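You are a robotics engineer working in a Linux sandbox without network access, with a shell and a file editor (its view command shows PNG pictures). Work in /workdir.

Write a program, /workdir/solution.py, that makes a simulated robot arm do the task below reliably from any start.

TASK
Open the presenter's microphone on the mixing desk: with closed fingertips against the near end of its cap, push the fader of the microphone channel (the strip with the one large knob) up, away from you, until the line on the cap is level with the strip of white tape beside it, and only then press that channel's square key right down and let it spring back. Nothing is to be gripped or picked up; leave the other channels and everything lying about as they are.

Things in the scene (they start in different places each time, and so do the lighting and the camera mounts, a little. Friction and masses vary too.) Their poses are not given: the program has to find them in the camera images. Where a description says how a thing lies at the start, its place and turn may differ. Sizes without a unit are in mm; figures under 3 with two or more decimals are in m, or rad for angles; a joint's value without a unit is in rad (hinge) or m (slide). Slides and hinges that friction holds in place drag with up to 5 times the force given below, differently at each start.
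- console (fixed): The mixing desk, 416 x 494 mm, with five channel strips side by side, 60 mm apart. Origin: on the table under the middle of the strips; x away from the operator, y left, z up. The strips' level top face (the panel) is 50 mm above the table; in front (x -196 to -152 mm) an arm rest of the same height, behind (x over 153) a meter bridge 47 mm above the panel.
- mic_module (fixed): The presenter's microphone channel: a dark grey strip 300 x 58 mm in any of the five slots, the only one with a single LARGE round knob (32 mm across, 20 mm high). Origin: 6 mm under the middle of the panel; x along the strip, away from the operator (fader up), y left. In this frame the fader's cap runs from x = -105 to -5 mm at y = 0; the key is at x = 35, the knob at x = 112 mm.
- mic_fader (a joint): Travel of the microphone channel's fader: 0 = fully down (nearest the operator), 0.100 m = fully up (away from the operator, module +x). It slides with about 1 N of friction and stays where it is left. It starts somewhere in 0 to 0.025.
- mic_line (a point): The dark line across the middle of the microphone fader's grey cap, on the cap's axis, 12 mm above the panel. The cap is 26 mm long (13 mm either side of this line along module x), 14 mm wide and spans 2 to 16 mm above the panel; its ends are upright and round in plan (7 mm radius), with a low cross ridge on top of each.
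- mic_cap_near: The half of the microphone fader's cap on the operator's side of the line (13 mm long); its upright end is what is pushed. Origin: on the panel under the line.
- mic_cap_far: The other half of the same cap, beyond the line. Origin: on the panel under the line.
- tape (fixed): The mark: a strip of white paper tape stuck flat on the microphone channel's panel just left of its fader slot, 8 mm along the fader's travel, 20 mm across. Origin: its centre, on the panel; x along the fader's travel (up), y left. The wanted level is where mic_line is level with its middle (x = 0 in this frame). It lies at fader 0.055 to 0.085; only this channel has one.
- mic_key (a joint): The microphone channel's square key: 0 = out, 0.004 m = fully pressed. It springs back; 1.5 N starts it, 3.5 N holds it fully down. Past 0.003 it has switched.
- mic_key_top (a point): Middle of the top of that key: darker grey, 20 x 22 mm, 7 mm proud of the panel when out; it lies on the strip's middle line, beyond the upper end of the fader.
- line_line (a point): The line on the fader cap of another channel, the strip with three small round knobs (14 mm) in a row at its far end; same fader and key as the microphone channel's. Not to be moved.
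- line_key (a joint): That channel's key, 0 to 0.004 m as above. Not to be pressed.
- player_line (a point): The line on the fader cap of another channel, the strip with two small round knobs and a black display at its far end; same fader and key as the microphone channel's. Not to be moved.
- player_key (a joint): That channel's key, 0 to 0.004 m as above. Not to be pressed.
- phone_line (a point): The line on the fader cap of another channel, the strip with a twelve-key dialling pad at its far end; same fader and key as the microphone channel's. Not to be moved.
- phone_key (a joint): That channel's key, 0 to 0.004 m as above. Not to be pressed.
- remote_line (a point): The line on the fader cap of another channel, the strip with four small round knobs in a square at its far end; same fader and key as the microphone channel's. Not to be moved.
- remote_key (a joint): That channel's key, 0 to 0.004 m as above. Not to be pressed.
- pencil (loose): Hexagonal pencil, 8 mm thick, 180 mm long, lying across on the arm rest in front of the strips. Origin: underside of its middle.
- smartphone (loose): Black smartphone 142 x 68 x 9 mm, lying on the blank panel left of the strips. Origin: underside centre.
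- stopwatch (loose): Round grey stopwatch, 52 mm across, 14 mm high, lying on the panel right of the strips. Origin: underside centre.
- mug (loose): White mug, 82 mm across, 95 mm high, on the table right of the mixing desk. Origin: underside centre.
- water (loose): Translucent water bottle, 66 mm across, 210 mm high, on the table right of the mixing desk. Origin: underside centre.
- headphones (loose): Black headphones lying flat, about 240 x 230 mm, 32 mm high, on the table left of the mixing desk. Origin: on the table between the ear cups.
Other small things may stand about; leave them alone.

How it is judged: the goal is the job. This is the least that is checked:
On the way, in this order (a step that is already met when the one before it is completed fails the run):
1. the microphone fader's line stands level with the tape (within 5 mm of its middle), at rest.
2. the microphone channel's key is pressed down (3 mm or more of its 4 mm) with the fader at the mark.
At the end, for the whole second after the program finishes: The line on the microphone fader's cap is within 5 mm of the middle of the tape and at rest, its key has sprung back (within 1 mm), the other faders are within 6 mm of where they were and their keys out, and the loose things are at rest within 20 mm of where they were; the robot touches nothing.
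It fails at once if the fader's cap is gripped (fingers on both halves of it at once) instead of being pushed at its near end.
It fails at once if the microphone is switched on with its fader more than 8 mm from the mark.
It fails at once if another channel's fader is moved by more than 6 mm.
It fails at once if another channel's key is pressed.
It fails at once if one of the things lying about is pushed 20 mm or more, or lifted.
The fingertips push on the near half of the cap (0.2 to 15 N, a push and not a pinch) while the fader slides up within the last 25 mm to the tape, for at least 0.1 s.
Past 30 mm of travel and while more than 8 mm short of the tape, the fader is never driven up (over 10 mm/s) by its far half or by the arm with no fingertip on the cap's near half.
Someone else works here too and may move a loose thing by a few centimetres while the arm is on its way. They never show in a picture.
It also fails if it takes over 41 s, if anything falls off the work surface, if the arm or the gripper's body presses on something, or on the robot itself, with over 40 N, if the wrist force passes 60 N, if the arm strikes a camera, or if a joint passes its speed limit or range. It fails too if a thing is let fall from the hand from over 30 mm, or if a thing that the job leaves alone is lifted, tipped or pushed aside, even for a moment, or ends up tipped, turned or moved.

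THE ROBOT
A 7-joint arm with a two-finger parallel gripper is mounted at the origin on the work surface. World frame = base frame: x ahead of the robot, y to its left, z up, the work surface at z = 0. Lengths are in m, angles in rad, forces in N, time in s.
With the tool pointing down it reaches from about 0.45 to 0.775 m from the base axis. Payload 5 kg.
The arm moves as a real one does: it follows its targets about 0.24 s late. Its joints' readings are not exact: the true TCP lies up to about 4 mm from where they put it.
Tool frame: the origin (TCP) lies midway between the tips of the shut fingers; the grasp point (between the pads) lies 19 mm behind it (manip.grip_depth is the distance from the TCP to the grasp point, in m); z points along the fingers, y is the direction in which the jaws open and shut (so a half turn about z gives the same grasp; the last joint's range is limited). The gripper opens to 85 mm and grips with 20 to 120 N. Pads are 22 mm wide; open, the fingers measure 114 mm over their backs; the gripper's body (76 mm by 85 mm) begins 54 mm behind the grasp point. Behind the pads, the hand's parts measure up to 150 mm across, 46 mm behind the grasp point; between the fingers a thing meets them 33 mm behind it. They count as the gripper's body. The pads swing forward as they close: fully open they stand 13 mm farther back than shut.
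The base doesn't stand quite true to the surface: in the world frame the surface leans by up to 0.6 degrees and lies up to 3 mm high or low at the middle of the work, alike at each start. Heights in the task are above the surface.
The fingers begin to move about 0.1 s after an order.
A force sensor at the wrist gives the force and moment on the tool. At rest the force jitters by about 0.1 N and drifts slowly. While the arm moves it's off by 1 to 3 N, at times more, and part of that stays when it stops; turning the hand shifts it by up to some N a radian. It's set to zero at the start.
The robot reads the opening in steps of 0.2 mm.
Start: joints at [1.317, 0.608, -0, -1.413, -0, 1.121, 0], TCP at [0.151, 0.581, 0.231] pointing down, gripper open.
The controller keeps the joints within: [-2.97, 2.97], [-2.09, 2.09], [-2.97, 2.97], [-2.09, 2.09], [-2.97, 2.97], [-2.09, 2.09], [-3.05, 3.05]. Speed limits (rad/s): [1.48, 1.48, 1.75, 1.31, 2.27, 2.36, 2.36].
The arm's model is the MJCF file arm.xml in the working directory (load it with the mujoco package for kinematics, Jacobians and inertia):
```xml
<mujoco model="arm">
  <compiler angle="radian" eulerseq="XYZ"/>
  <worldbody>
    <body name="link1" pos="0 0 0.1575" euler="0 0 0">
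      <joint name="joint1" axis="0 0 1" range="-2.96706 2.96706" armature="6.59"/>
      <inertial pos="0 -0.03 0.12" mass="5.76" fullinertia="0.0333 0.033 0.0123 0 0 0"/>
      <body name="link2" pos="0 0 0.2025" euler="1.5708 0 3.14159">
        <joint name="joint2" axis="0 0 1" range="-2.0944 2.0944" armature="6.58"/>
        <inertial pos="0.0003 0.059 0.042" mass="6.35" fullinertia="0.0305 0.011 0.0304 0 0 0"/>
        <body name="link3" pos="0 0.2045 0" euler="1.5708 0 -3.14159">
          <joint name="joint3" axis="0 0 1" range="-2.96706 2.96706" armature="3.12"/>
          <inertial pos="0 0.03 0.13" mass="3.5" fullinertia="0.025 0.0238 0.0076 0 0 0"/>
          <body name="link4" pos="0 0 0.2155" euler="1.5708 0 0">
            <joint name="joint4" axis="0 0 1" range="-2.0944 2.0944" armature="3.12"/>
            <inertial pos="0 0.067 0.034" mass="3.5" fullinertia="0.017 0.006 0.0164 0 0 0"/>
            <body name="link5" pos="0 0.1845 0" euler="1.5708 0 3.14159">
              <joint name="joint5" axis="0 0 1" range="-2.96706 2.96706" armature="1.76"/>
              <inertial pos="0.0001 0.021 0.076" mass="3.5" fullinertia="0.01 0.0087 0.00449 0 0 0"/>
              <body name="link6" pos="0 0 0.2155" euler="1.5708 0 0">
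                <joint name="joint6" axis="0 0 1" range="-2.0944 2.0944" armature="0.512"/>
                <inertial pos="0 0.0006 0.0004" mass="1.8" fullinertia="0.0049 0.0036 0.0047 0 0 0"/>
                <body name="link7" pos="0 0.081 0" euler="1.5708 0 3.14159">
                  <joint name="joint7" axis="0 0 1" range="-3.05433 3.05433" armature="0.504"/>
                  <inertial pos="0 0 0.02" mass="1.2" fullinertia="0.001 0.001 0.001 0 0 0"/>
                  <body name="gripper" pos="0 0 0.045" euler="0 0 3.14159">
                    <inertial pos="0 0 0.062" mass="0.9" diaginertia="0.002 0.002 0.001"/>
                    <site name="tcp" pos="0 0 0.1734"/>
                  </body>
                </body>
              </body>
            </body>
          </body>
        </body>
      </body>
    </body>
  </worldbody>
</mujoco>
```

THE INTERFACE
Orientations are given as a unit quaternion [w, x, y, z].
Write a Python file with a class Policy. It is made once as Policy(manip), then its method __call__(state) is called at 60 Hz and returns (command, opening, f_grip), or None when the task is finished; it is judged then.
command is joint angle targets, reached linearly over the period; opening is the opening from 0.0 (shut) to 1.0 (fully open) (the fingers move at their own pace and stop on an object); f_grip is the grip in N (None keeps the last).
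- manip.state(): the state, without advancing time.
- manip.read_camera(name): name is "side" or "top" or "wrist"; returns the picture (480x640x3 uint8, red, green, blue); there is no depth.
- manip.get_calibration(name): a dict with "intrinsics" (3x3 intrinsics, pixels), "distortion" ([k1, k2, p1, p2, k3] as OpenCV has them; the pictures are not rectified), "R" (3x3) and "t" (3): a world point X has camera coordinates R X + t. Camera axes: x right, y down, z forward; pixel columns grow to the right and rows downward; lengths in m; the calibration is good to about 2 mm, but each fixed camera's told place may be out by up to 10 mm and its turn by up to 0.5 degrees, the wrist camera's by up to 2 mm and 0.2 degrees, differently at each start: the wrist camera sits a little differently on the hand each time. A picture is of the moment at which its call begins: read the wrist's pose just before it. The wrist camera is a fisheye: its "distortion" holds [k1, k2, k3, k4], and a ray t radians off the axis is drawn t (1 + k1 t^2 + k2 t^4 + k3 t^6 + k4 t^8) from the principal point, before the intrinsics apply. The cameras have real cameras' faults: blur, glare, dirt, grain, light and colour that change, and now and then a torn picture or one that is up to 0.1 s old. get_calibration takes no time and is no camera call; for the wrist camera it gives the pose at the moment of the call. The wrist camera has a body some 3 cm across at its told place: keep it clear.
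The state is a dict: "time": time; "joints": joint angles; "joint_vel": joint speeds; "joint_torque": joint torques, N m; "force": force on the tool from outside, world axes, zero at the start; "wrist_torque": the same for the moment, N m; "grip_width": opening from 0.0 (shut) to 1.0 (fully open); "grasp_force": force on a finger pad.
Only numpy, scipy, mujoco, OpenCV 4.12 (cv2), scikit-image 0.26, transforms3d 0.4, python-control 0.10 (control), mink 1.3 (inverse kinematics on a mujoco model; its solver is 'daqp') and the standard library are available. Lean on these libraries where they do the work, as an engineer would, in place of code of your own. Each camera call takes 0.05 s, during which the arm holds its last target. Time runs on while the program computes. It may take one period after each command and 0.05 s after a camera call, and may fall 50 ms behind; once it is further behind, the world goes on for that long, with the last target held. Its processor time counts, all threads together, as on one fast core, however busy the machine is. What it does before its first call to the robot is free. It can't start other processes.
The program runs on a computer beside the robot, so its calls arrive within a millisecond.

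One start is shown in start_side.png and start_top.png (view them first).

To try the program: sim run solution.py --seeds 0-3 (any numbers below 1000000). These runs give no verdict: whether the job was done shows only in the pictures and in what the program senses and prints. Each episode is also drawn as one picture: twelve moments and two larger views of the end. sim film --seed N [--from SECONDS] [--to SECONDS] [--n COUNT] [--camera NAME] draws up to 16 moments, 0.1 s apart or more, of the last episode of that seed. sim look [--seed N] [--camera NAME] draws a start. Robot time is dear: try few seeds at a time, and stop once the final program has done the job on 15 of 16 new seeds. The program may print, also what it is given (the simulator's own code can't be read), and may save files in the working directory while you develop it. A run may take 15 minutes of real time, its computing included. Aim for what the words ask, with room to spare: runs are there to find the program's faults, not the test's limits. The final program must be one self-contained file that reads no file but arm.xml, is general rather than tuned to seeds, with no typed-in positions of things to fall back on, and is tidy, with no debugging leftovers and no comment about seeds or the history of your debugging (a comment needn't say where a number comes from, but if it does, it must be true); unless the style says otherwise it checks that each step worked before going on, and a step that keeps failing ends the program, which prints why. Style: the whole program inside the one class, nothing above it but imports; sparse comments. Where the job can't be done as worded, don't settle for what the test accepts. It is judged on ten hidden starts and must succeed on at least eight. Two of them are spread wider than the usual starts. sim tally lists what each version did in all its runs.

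View /workdir/start_side.png

View /workdir/start_top.png

```bash
cd /workdir; ls -la; sim --help; nproc; cat arm.xml | head -5
```

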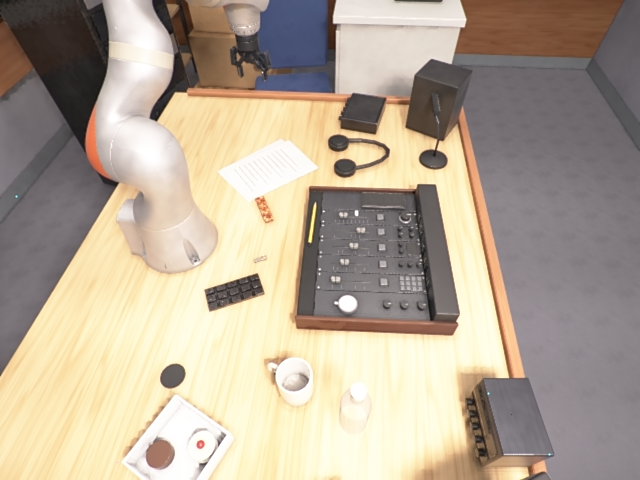

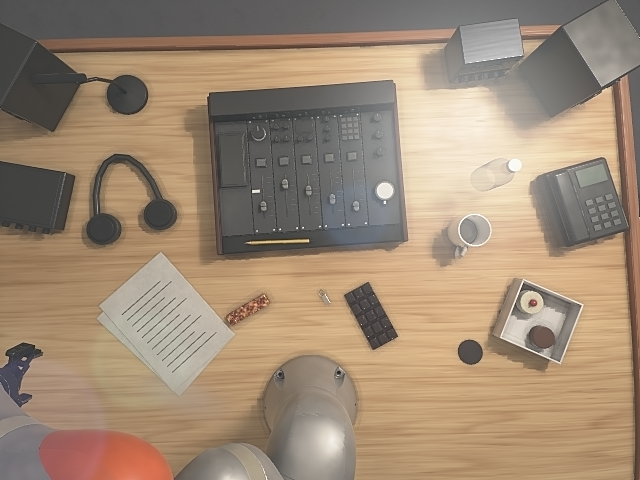

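```text
total 660
drwxr-xr-x  3 agent agent   4096 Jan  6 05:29 .
drwxr-xr-x 23 root  root    4096 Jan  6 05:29 ..
-rw-r--r--  1 agent agent   2247 Jan  1  1970 arm.xml
drwxr-xr-x  2 agent agent   4096 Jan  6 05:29 pics
-rw-r--r--  1 agent agent 326304 Jan  1  1970 start_side.png
-rw-r--r--  1 agent agent 331416 Jan  1  1970 start_top.png
usage: sim [-h] {run,look,film,tally} ...

positional arguments:
  {run,look,film,tally}

options:
  -h, --help            show this help message and exit
4
<mujoco model="arm">
  <compiler angle="radian" eulerseq="XYZ"/>
  <worldbody>
    <body name="link1" pos="0 0 0.1575" euler="0 0 0">
      <joint name="joint1" axis="0 0 1" range="-2.96706 2.96706" armature="6.59"/>
```

```bash
cd /workdir; ls pics; for c in run look film tally; do sim $c --help; done; sim look --seed 1 --camera wrist; sim look --seed 1 --camera top;  sim look --seed 2 --camera top; sim look --seed 3 --camera top
```

```text
usage: sim run [-h] [--seeds SEEDS] [--film] program

positional arguments:
  program

options:
  -h, --help     show this help message and exit
  --seeds SEEDS
  --film
usage: sim look [-h] [--seed SEED] [--camera CAMERA]

options:
  -h, --help       show this help message and exit
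  --seed SEED
  --camera CAMERA
usage: sim film [-h] [--seed SEED] [--from START] [--to STOP] [--n N]
                [--camera CAMERA]

options:
  -h, --help       show this help message and exit
  --seed SEED
  --from START
  --to STOP
  --n N
  --camera CAMERA
usage: sim tally [-h] [program]

positional arguments:
  program

options:
  -h, --help  show this help message and exit
picture: /workdir/pics/look_1.png
picture: /workdir/pics/look_2.png
picture: /workdir/pics/look_3.png
picture: /workdir/pics/look_4.png
```

View /workdir/pics/look_1.png

View /workdir/pics/look_2.png

View /workdir/pics/look_3.png

View /workdir/pics/look_4.png

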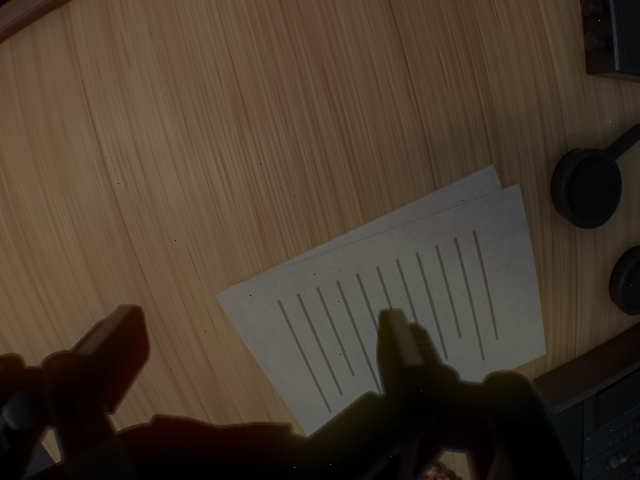

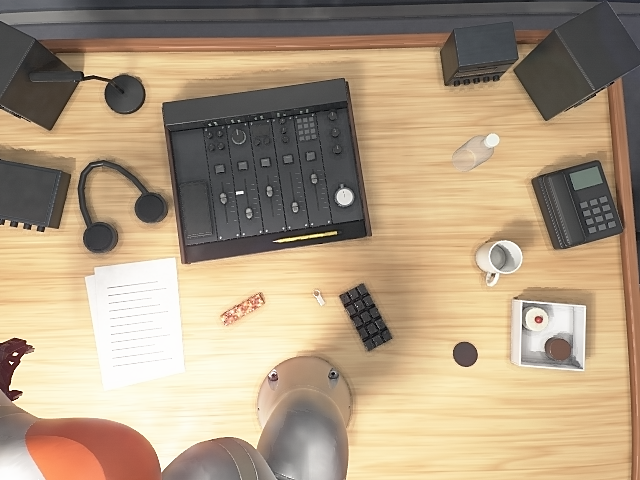

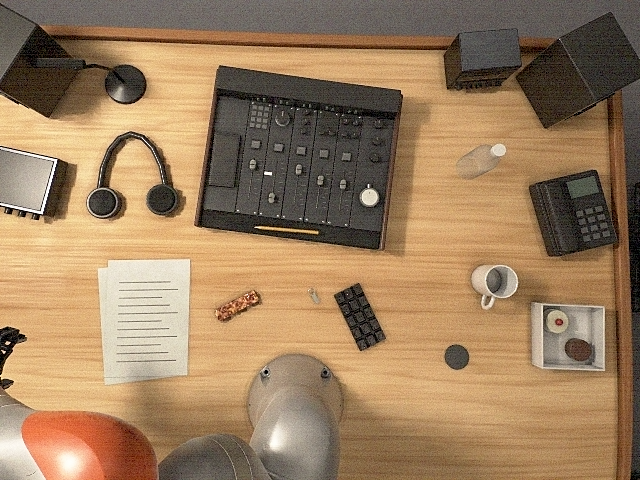

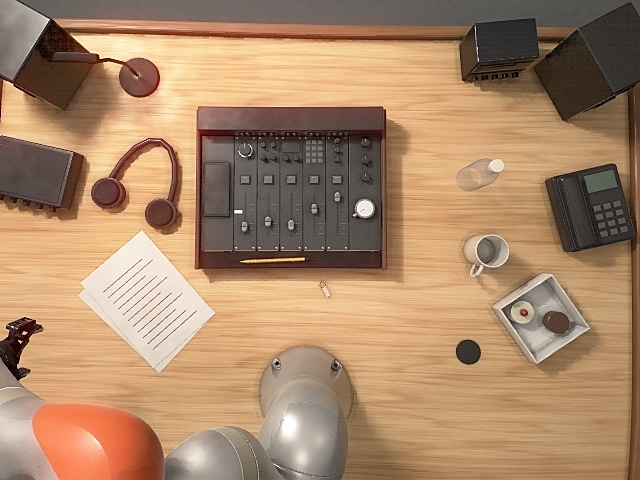

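```bash
cd /workdir; mkdir -p d; cat > probe0.py <<'E'
import numpy as np, mujoco, cv2, pickle
class Policy:
    def __init__(s, manip):
        s.m=manip
        np.set_printoptions(precision=4,suppress=True)
        print([a for a in dir(manip) if not a.startswith('_')], manip.grip_depth)
        st=manip.state(); print(st)
        M=mujoco.MjModel.from_xml_path('arm.xml'); D=mujoco.MjData(M); D.qpos[:]=st['joints']; mujoco.mj_forward(M,D)
        p=D.site_xpos[0]; R=D.site_xmat[0].reshape(3,3); print(p,R)
        for c in ['top','side','wrist']:
            k=manip.get_calibration(c); print(c,k); Rc=np.array(k['R']); C=-Rc.T@k['t']; print('C',C)
        print('cam in tool',R.T@(C-p), R.T@Rc.T)
    def __call__(s,st): return None
E
sim run probe0.py --seeds 0
```

```text
seed 0: ran (1.3 s)
  peaks (forces smoothed over 0.04 s; joint_speed as a share of its limit): {'wrist_N': 0.02, 'joint_speed': 0.0}
  printed:
    ['Unreachable', 'get_calibration', 'grip_depth', 'read_camera', 'state'] 0.0187
    {'time': 0.0, 'joints': array([ 1.317 ,  0.6078,  0.    , -1.4132, -0.    ,  1.1206,  0.    ]), 'joint_vel': array([-0.0018, -0.0008, -0.0014, -0.0003,  0.0008,  0.0028,  0.0004]), 'joint_torque': array([ -0.4569, -58.1598,  -0.7346,  23.8505,  -0.6635,   0.0177,
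             0.0089]), 'force': array([0., 0., 0.]), 'wrist_torque': array([-0.0021, -0.0014, -0.0032]), 'grasp_force': 0.0, 'grip_width': 1.0005152224824356}
    [0.1506 0.5808 0.2313] [[ 0.2511  0.968  -0.    ]
     [ 0.968  -0.2511  0.    ]
     [ 0.     -0.     -1.    ]]
    top {'intrinsics': array([[485. ,   0. , 310.5],
           [  0. , 485. , 219. ],
           [  0. ,   0. ,   1. ]]), 'distortion': array([ 0.16, -0.22,  0.  ,  0.  ,  0.  ]), 'R': array([[-0.0102, -0.9999, -0.0025],
           [-0.9968,  0.0104, -0.0798],
           [ 0.0798,  0.0017, -0.9968]]), 't': array([-0.0278,  0.4793,  1.2554])}
    C [ 0.3772 -0.0349  1.2896]
    side {'intrinsics': array([[391.81,   0.  , 319.48],
           [  0.  , 391.29, 238.18],
           [  0.  ,   0.  ,   1.  ]]), 'distortion': array([-0.0513,  0.063 , -0.0003,  0.0013, -0.0217]), 'R': array([[ 0.9932,  0.1167, -0.0039],
           [ 0.0878, -0.7676, -0.6349],
           [-0.0771,  0.6302, -0.7726]]), 't': array([-0.4645, -0.0242,  1.2404])}
    C [ 0.5591 -0.746   0.9412]
    wrist {'intrinsics': array([[419.3,   0. , 319.5],
           [  0. , 419. , 239.5],
           [  0. ,   0. ,   1. ]]), 'distortion': array([-0.012,  0.   ,  0.   ,  0.   ]), 'R': array([[ 0.9682, -0.2502, -0.0009],
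           [-0.2399, -0.9295,  0.2802],
           [-0.071 , -0.2711, -0.9599]]), 't': array([-0.0199,  0.5397,  0.5473])}
    C [0.1876 0.645  0.3741]
    cam in tool [ 0.0715  0.0196 -0.1428] [[ 0.001  -0.9599 -0.2802]
     [ 1.      0.0012 -0.0006]
     [ 0.0009 -0.2802  0.9599]]
1 run
```

```bash
cd /workdir; for s in $(seq 0 23); do p=$(sim look --seed $s --camera top | awk '{print $2}'); cp $p d/top_$s.png; done
python -c "
import cv2,numpy as np
ims=[cv2.imread(f'd/top_{s}.png')[30:310,130:470] for s in range(24)]
cv2.imwrite('d/m.png',np.vstack([np.hstack(ims[i*6:i*6+6]) for i in range(4)]))"
```

View /workdir/d/m.png

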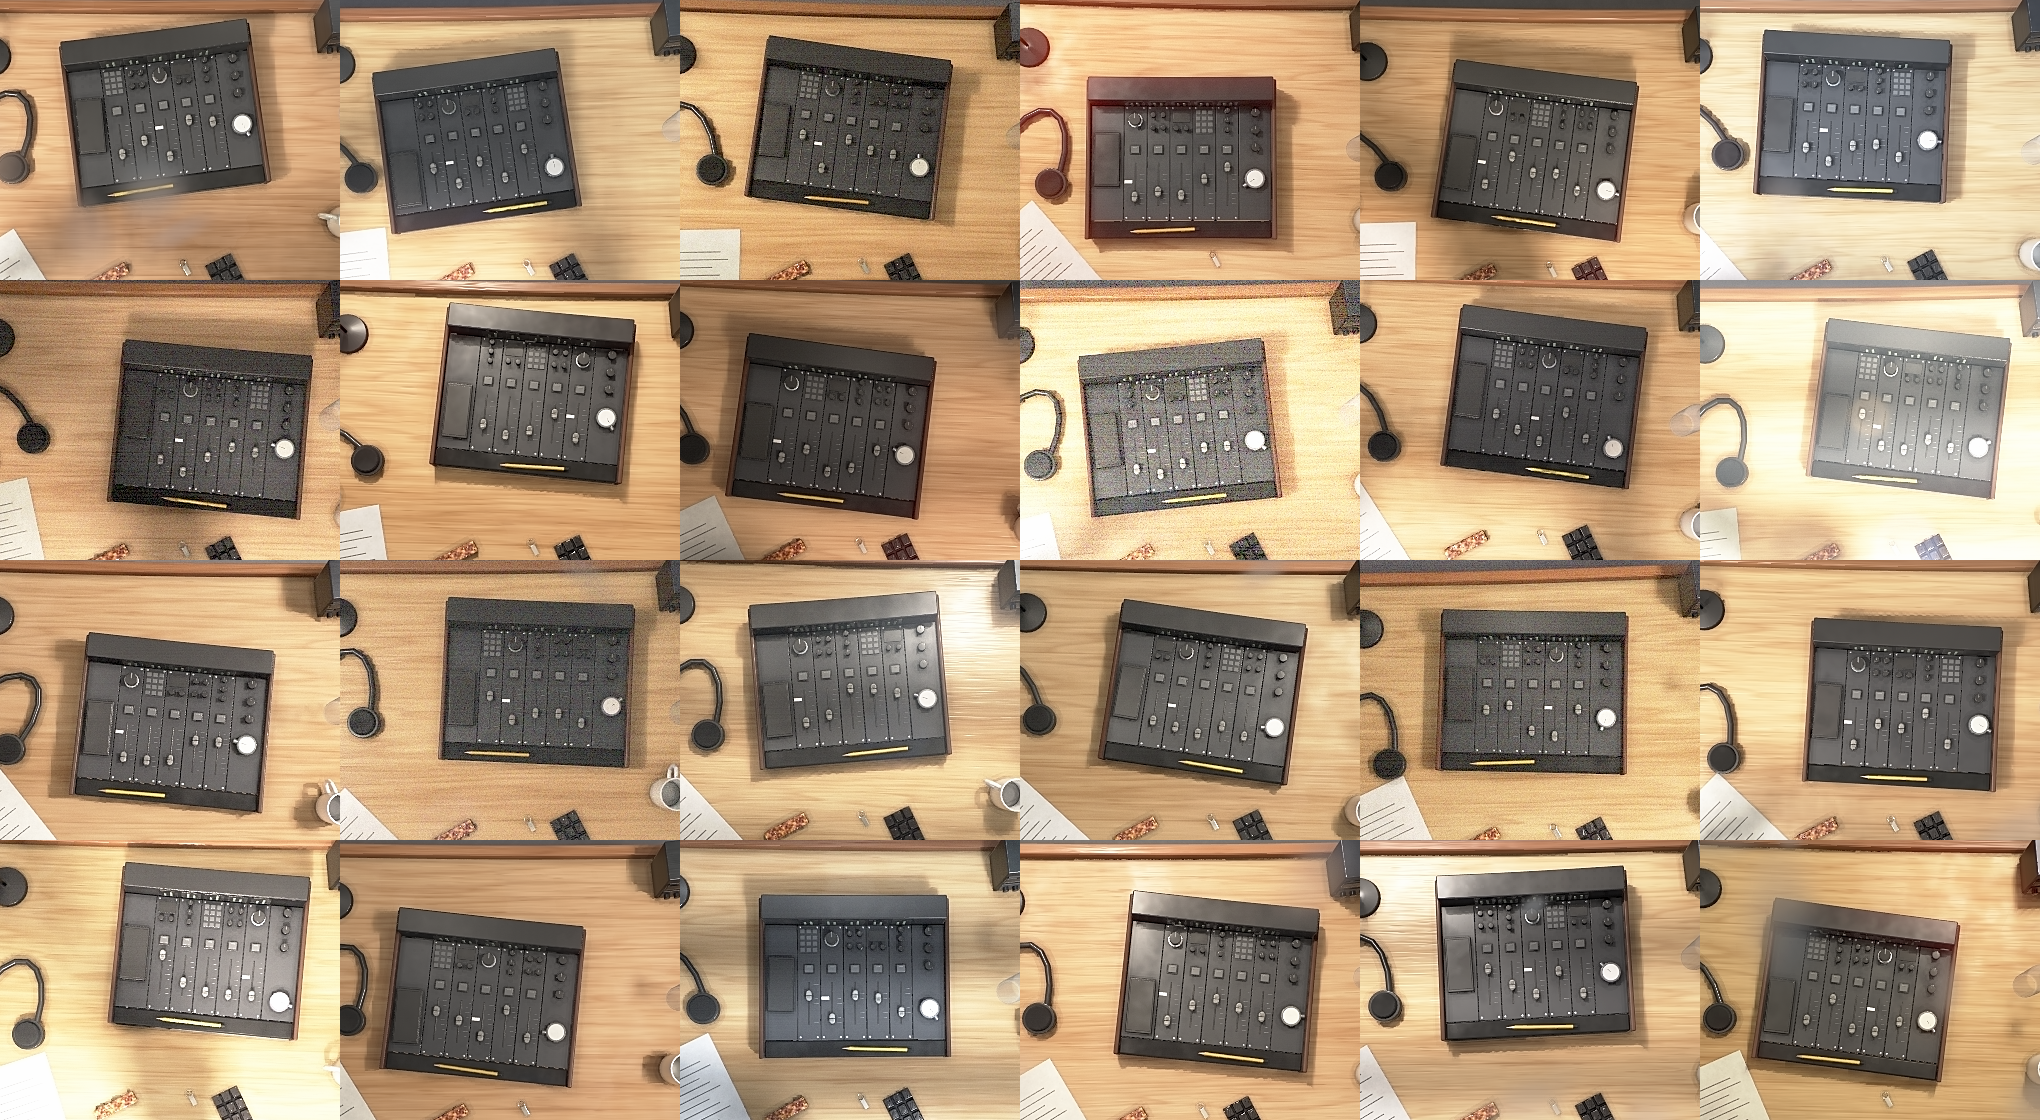

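```bash
cd /workdir; cat > base.py <<'E'
import cv2
import mink
import mujoco
import numpy as np
from scipy.spatial.transform import Rotation, Slerp
import pickle, time

class Policy:
    DT = 1 / 60
    PANEL = 0.050

    def __init__(self, manip):
        cv2.setNumThreads(1)
        self.manip = manip
        self.model = mujoco.MjModel.from_xml_path("arm.xml")
        self.data = mujoco.MjData(self.model)
        self.config = mink.Configuration(self.model)
        self.tcp_task = mink.FrameTask("tcp", "site", position_cost=1.0, orientation_cost=0.5)
        self.posture_task = mink.PostureTask(self.model, cost=[0, 0, 0.05, 0, 0, 0, 0])
        self.posture_task.set_target(np.zeros(7))
        self.limits = [mink.ConfigurationLimit(self.model)]
        self.state = manip.state()
        self.q = np.array(self.state["joints"])
        self.goal, self.goal_rot = self.tcp(self.q)
        self.log=[]; self.shots=[]
        self.steps = self.job()

    def __call__(self, state):
        self.state = state
        self.log.append((state['time'],*self.tcp(state['joints'])[0],*self.goal,*state['force']))
        try:
            next(self.steps)
        except StopIteration:
            pickle.dump((self.shots,np.array(self.log)),open('d/p_%d.pkl'%(time.time()*1000%1e9),'wb'))
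            return None
        return self.q.copy(), 0.0, 40.0

    def tcp(self, q):
        self.data.qpos[:] = q
        mujoco.mj_kinematics(self.model, self.data)
        return self.data.site_xpos[0].copy(), self.data.site_xmat[0].reshape(3, 3).copy()

    def aim(self, pos, rot):
        self.goal, self.goal_rot = pos, rot
        self.config.update(self.q)
        self.tcp_task.set_target(mink.SE3.from_rotation_and_translation(mink.SO3.from_matrix(rot), pos))
        for _ in range(2):
            vel = mink.solve_ik(self.config, [self.tcp_task, self.posture_task], 1.0, "daqp", 1e-6, limits=self.limits)
            self.config.integrate_inplace(vel, 1.0)
        self.q = self.config.q

    def move(self, pos, rot, T):
        start = self.goal
        turn = Slerp([0, 1], Rotation.from_matrix([self.goal_rot, rot]))
        n=int(T/self.DT)
        for u in np.arange(1,n+1)/n:
            s = u**3*(10-15*u+6*u*u)
            self.aim(start+s*(pos-start), turn(min(s,1)).as_matrix())
            yield

    def wait(self,T):
        for _ in range(int(T/self.DT)): yield

    def shoot(self,name,tag=''):
        cal=self.manip.get_calibration(name); q=self.manip.state()['joints']
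        im=self.manip.read_camera(name)
        self.shots.append(dict(name=name,tag=tag,cal=cal,im=im,tcp=self.tcp(q),t=self.state['time']))
        return im,cal

    @staticmethod
    def find_console(im,cal):
        res=0.005
        xs=np.arange(1.0,0.15,-res); ys=np.arange(0.55,-0.55,-res)
        Y,X=np.meshgrid(ys,xs)
        P=np.stack([X,Y,np.full_like(X,0.05)],-1).reshape(-1,3)
        uv=cv2.projectPoints(P,cv2.Rodrigues(cal['R'])[0],cal['t'],cal['intrinsics'],cal['distortion'])[0].reshape(*X.shape,2).astype(np.float32)
        g=cv2.GaussianBlur(cv2.cvtColor(im,cv2.COLOR_RGB2GRAY),(0,0),1).astype(np.float32)
        g=np.log(cv2.remap(g,uv,None,cv2.INTER_LINEAR,borderMode=cv2.BORDER_REPLICATE)+20)
        n=64; o=np.arange(n,-n-1,-1)*res; v,u=np.meshgrid(o,o); best=(-9,)
        for yaw in np.radians(np.arange(-24,25,1.5)):
            a=u*np.cos(yaw)+v*np.sin(yaw); b=-u*np.sin(yaw)+v*np.cos(yaw)
            d=np.maximum(np.maximum(-0.196-a,a-0.235),abs(b)-0.247)
            k=np.where(abs(d)<0.02,np.clip(d/res,-1,1),0).astype(np.float32)
            k[k>0]/=k[k>0].sum(); k[k<0]/=-k[k<0].sum()
            s=cv2.matchTemplate(g,k,cv2.TM_CCORR); _,m,_,(j,i)=cv2.minMaxLoc(s)
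            if m>best[0]: best=(m,xs[i+n],ys[j+n],yaw)
        return best

    def job(self):
        im,cal=self.shoot('top'); self.shoot('side')
        m,x,y,yaw=self.find_console(im,cal); print(m,x,y,yaw)
        Rz=Rotation.from_euler('z',yaw).as_matrix(); R=Rz@np.diag([1.,-1,-1]); O=np.array([x,y,0.05])
        self.shots[0]['con']=(x,y,yaw)
        yield from self.move(self.goal+[0,0,0.06],self.goal_rot,0.7)
        yield from self.move(O+Rz@[-0.05,0.02,0.22],R,3.0)
        for p in [[-0.04,0.02,0.15],[-0.04,0.08,0.06],[-0.10,0.08,0.06],[-0.10,-0.04,0.04]]:
            yield from self.move(O+Rz@p,R,1.2)
            yield from self.wait(0.6)
            self.shoot('wrist'); yield
            self.shoot('wrist')
E
python - <<'E'
import cv2,numpy as np,time
from base import Policy
cal={'intrinsics': np.array([[485. ,   0. , 310.5],[  0. , 485. , 219. ],[  0. ,   0. ,   1. ]]), 'distortion': np.array([ 0.16, -0.22,  0.  ,  0.  ,  0.  ]), 'R': np.array([[-0.0102, -0.9999, -0.0025],[-0.9968,  0.0104, -0.0798],[ 0.0798,  0.0017, -0.9968]]), 't': np.array([-0.0278,  0.4793,  1.2554])}
for s in range(24):
    t=time.time();r=Policy.find_console(cv2.imread(f'd/top_{s}.png')[...,::-1].copy(),cal);print(s,np.round(r,3),round(time.time()-t,3))
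E
```

```text
0 [0.559 0.655 0.005 0.105] 0.079
1 [0.597 0.59  0.075 0.131] 0.062
2 [ 0.733  0.615 -0.005 -0.157] 0.063
3 [ 0.558  0.535  0.015 -0.026] 0.066
4 [ 0.517  0.565 -0.02  -0.131] 0.062
5 [ 0.615  0.65   0.035 -0.052] 0.063
6 [ 0.711  0.56  -0.105 -0.105] 0.063
7 [ 0.599  0.65  -0.07  -0.105] 0.07
8 [ 0.666  0.575  0.04  -0.131] 0.064
9 [0.484 0.57  0.015 0.105] 0.062
10 [ 0.673  0.645 -0.045 -0.131] 0.063
11 [ 0.29   0.62  -0.1   -0.131] 0.064
12 [ 0.616  0.525 -0.01  -0.105] 0.065
13 [ 0.605  0.63  -0.075 -0.052] 0.064
14 [ 0.463  0.635 -0.005  0.079] 0.066
15 [ 0.621  0.6   -0.035 -0.157] 0.065
16 [ 0.554  0.61  -0.01  -0.026] 0.065
17 [ 0.637  0.575 -0.09  -0.052] 0.065
18 [ 0.531  0.66  -0.105 -0.105] 0.065
19 [ 0.526  0.54   0.065 -0.105] 0.064
20 [ 0.517  0.6   -0.015  0.   ] 0.065
21 [ 0.577  0.58  -0.075 -0.105] 0.063
22 [ 0.573  0.65  -0.02   0.052] 0.065
23 [ 0.462  0.555  0.035 -0.157] 0.064
```

```bash
cd /workdir; sim run base.py --seeds 0-2; sim run base.py --seeds 9,11 ; ls d/*.pkl
```

```text
seed 0: ran (12.77 s)
  peaks (forces smoothed over 0.04 s; joint_speed as a share of its limit): {'wrist_N': 0.94, 'joint_speed': 0.61}
  printed:
    0.5589661002159119 0.6549999999999997 0.00499999999999956 0.10471975511965978
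seed 1: ran (12.77 s)
  peaks (forces smoothed over 0.04 s; joint_speed as a share of its limit): {'wrist_N': 0.9, 'joint_speed': 0.5}
  printed:
    0.6710669994354248 0.5799999999999996 0.09999999999999964 0.1308996938995747
seed 2: ran (12.77 s)
  peaks (forces smoothed over 0.04 s; joint_speed as a share of its limit): {'wrist_N': 0.92, 'joint_speed': 0.59}
  printed:
    0.7896686792373657 0.6249999999999997 0.00499999999999956 -0.1308996938995747
seed 0 drawn, picture: /workdir/pics/film_4_0.png
seed 1 drawn, picture: /workdir/pics/film_4_1.png
seed 2 drawn, picture: /workdir/pics/film_4_2.png
3 run
seed 9: ran (12.77 s)
  peaks (forces smoothed over 0.04 s; joint_speed as a share of its limit): {'wrist_N': 0.92, 'joint_speed': 0.58}
  printed:
    0.5534496903419495 0.5799999999999996 0.029999999999999583 0.07853981633974483
seed 11: ran (12.77 s)
  peaks (forces smoothed over 0.04 s; joint_speed as a share of its limit): {'wrist_N': 0.98, 'joint_speed': 0.7}
  printed:
    0.3400236964225769 0.6099999999999997 -0.08500000000000052 -0.1308996938995747
seed 9 drawn, picture: /workdir/pics/film_6_9.png
seed 11 drawn, picture: /workdir/pics/film_6_11.png
2 run
d/p_213547758.pkl
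d/p_213548514.pkl
d/p_213549003.pkl
d/p_213565893.pkl
d/p_213565899.pkl
```

```bash
cd /workdir; mkdir d/a; mv d/*.pkl d/a; python - <<'E'
import pickle,glob,cv2,numpy as np
rows=[]
for f in sorted(glob.glob('d/a/*.pkl')):
    s,l=pickle.load(open(f,'rb'))
    print(f,s[0]['con'],(l[-1,1:4]-l[-1,4:7])*1000)
    rows.append(np.hstack([s[i]['im'] for i in (2,4,8)])[...,::-1])
cv2.imwrite('d/m.png',np.vstack(rows[:3]));cv2.imwrite('d/m2.png',np.vstack(rows[3:]))
E
```

View /workdir/d/m.png

View /workdir/d/m2.png

View /workdir/pics/film_4_0.png

```text
d/a/p_213547758.pkl (np.float64(0.5799999999999996), np.float64(0.09999999999999964), np.float64(0.1308996938995747)) [-0.00739991  0.07019216  0.01078464]
d/a/p_213548514.pkl (np.float64(0.6549999999999997), np.float64(0.00499999999999956), np.float64(0.10471975511965978)) [-0.00506044  0.06860352  0.01208668]
d/a/p_213549003.pkl (np.float64(0.6249999999999997), np.float64(0.00499999999999956), np.float64(-0.1308996938995747)) [0.01397535 0.0756316  0.0163433 ]
d/a/p_213565893.pkl (np.float64(0.6099999999999997), np.float64(-0.08500000000000052), np.float64(-0.1308996938995747)) [0.00744558 0.07200978 0.01183249]
d/a/p_213565899.pkl (np.float64(0.5799999999999996), np.float64(0.029999999999999583), np.float64(0.07853981633974483)) [0.00021226 0.0687782  0.01352732]
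```

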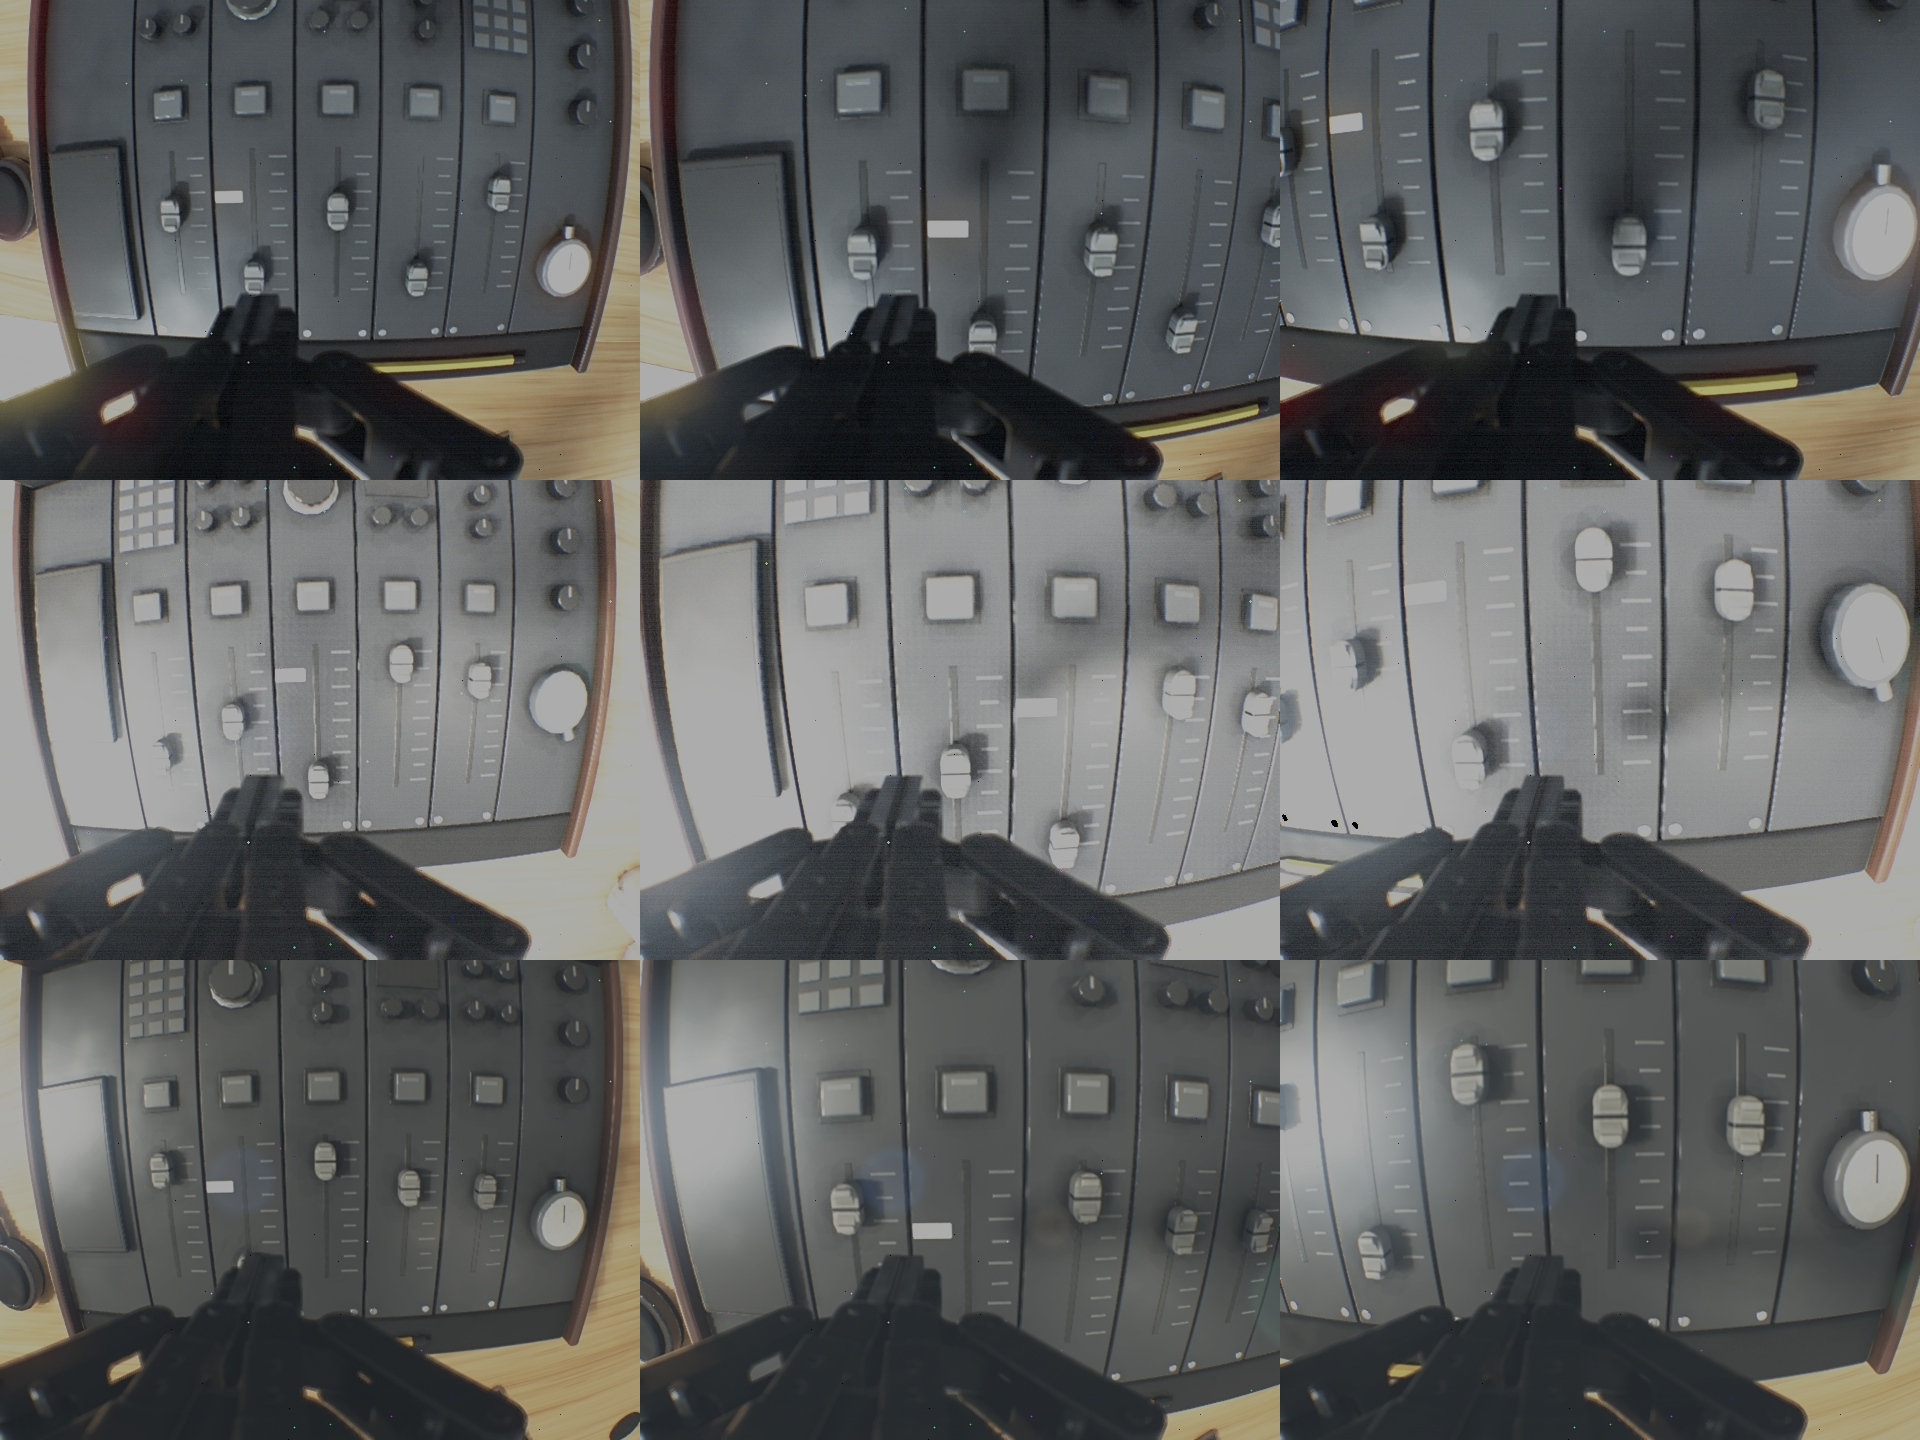

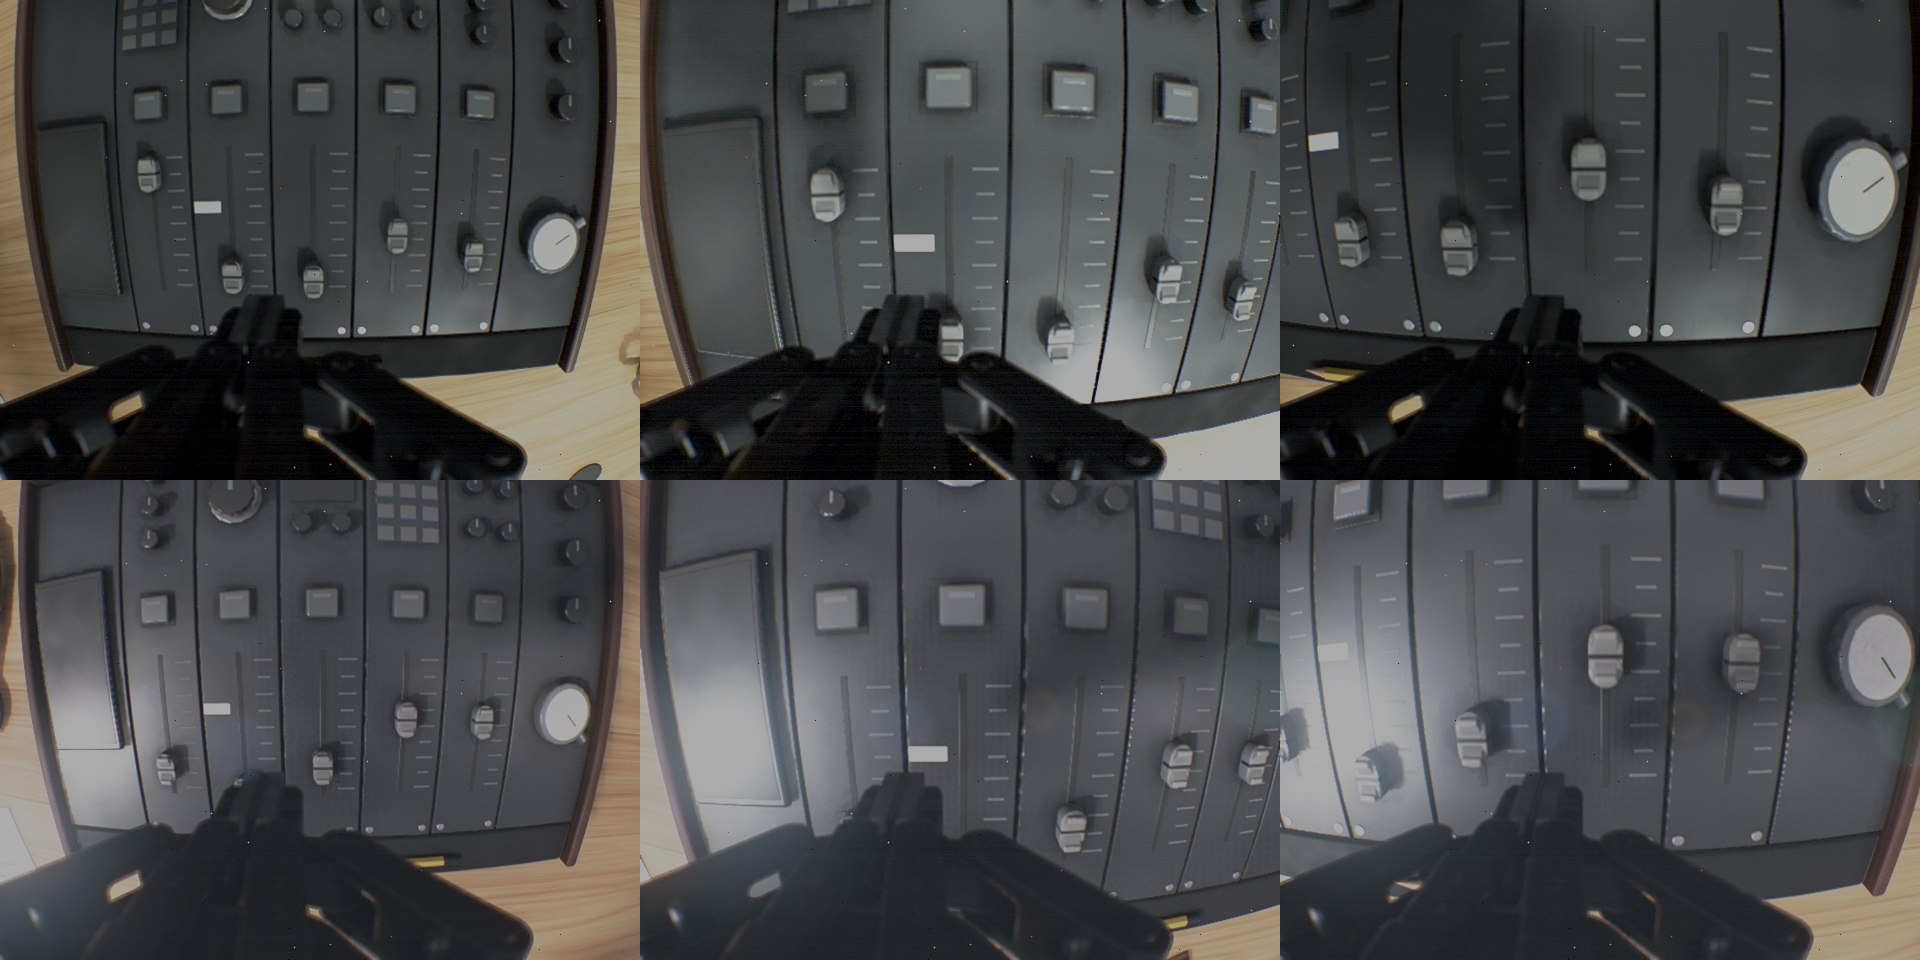

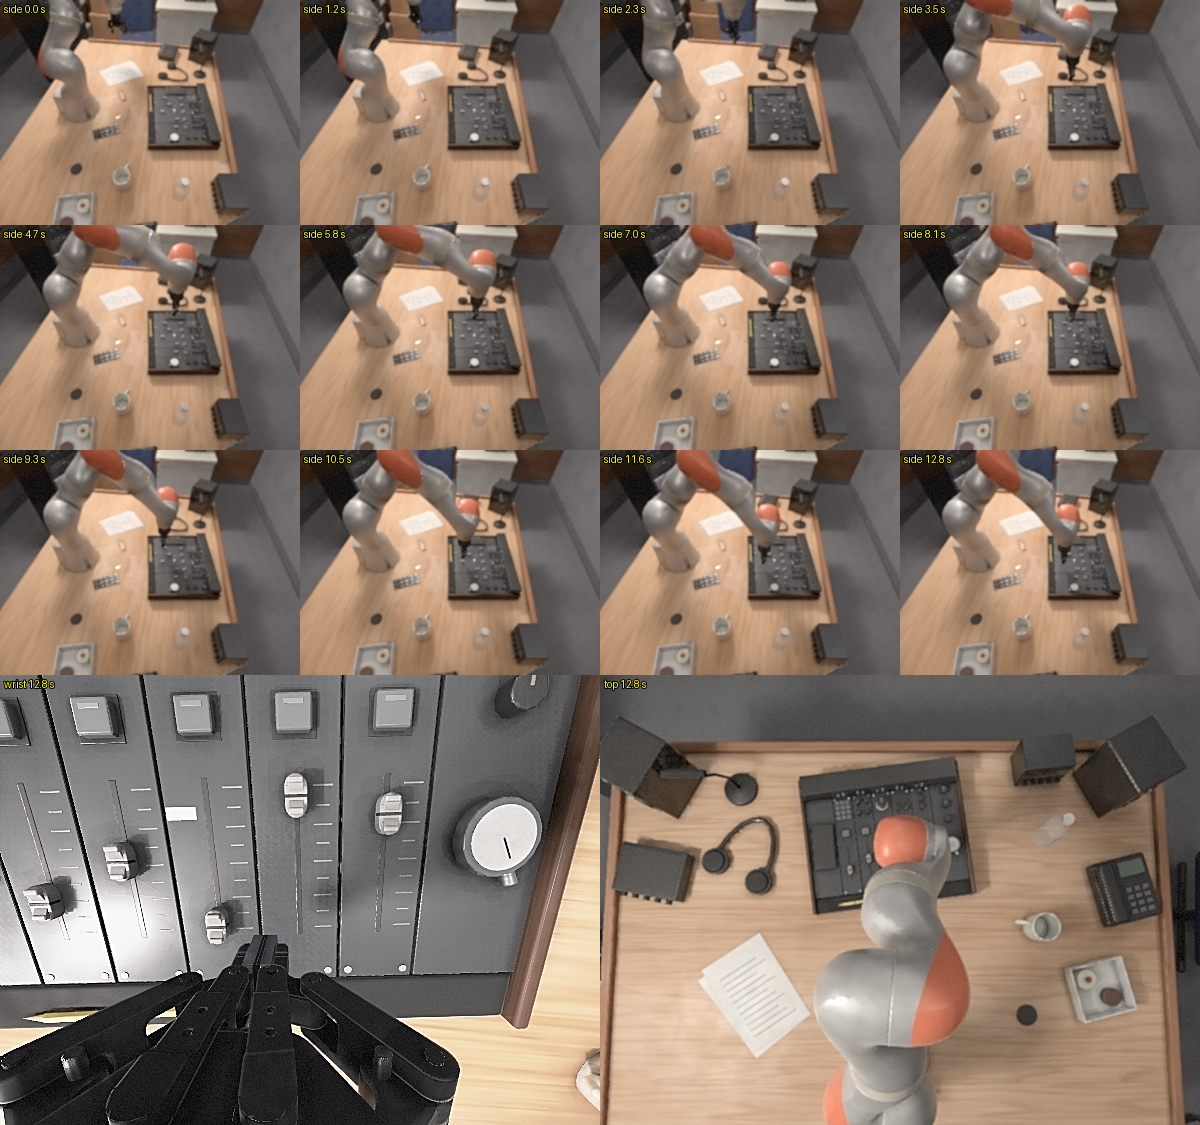

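```bash
cd /workdir; cat > ut.py <<'E'
import pickle,glob,cv2,numpy as np
from scipy.spatial.transform import Rotation
def rect(s,pose,xr,yr,res,h=0):
    x,y,z,yaw=pose
    a=np.arange(xr[1],xr[0]-res/2,-res); b=np.arange(yr[1],yr[0]-res/2,-res); B,A=np.meshgrid(b,a)
    P=np.stack([A,B,np.full_like(A,h)],-1).reshape(-1,3)@Rotation.from_euler('z',yaw).as_matrix().T+[x,y,z]
    c=s['cal']; uv=cv2.fisheye.projectPoints(P[None],cv2.Rodrigues(c['R'])[0],c['t'],c['intrinsics'],c['distortion'])[0].reshape(*A.shape,2).astype(np.float32)
    return cv2.remap(s['im'],uv,None,cv2.INTER_CUBIC)
E
python - <<'E'
from ut import *
f=sorted(glob.glob('d/a/*.pkl'))[3]
s,l=pickle.load(open(f,'rb')); x,y,yaw=s[0]['con']
r=[rect(s[i],(x,y,.05,yaw),(-.2,.15),(-.2,.2),.0005) for i in (2,4,6,8)]
cv2.imwrite('d/m.png',(np.vstack([np.hstack(r[:2]),np.hstack(r[2:])])[...,::-1]*1.5).clip(0,255))
E
```

View /workdir/d/m.png

```text
[ WARN:0@0.574] global loadsave.cpp:1063 imwrite_ Unsupported depth image for selected encoder is fallbacked to CV_8U.
```

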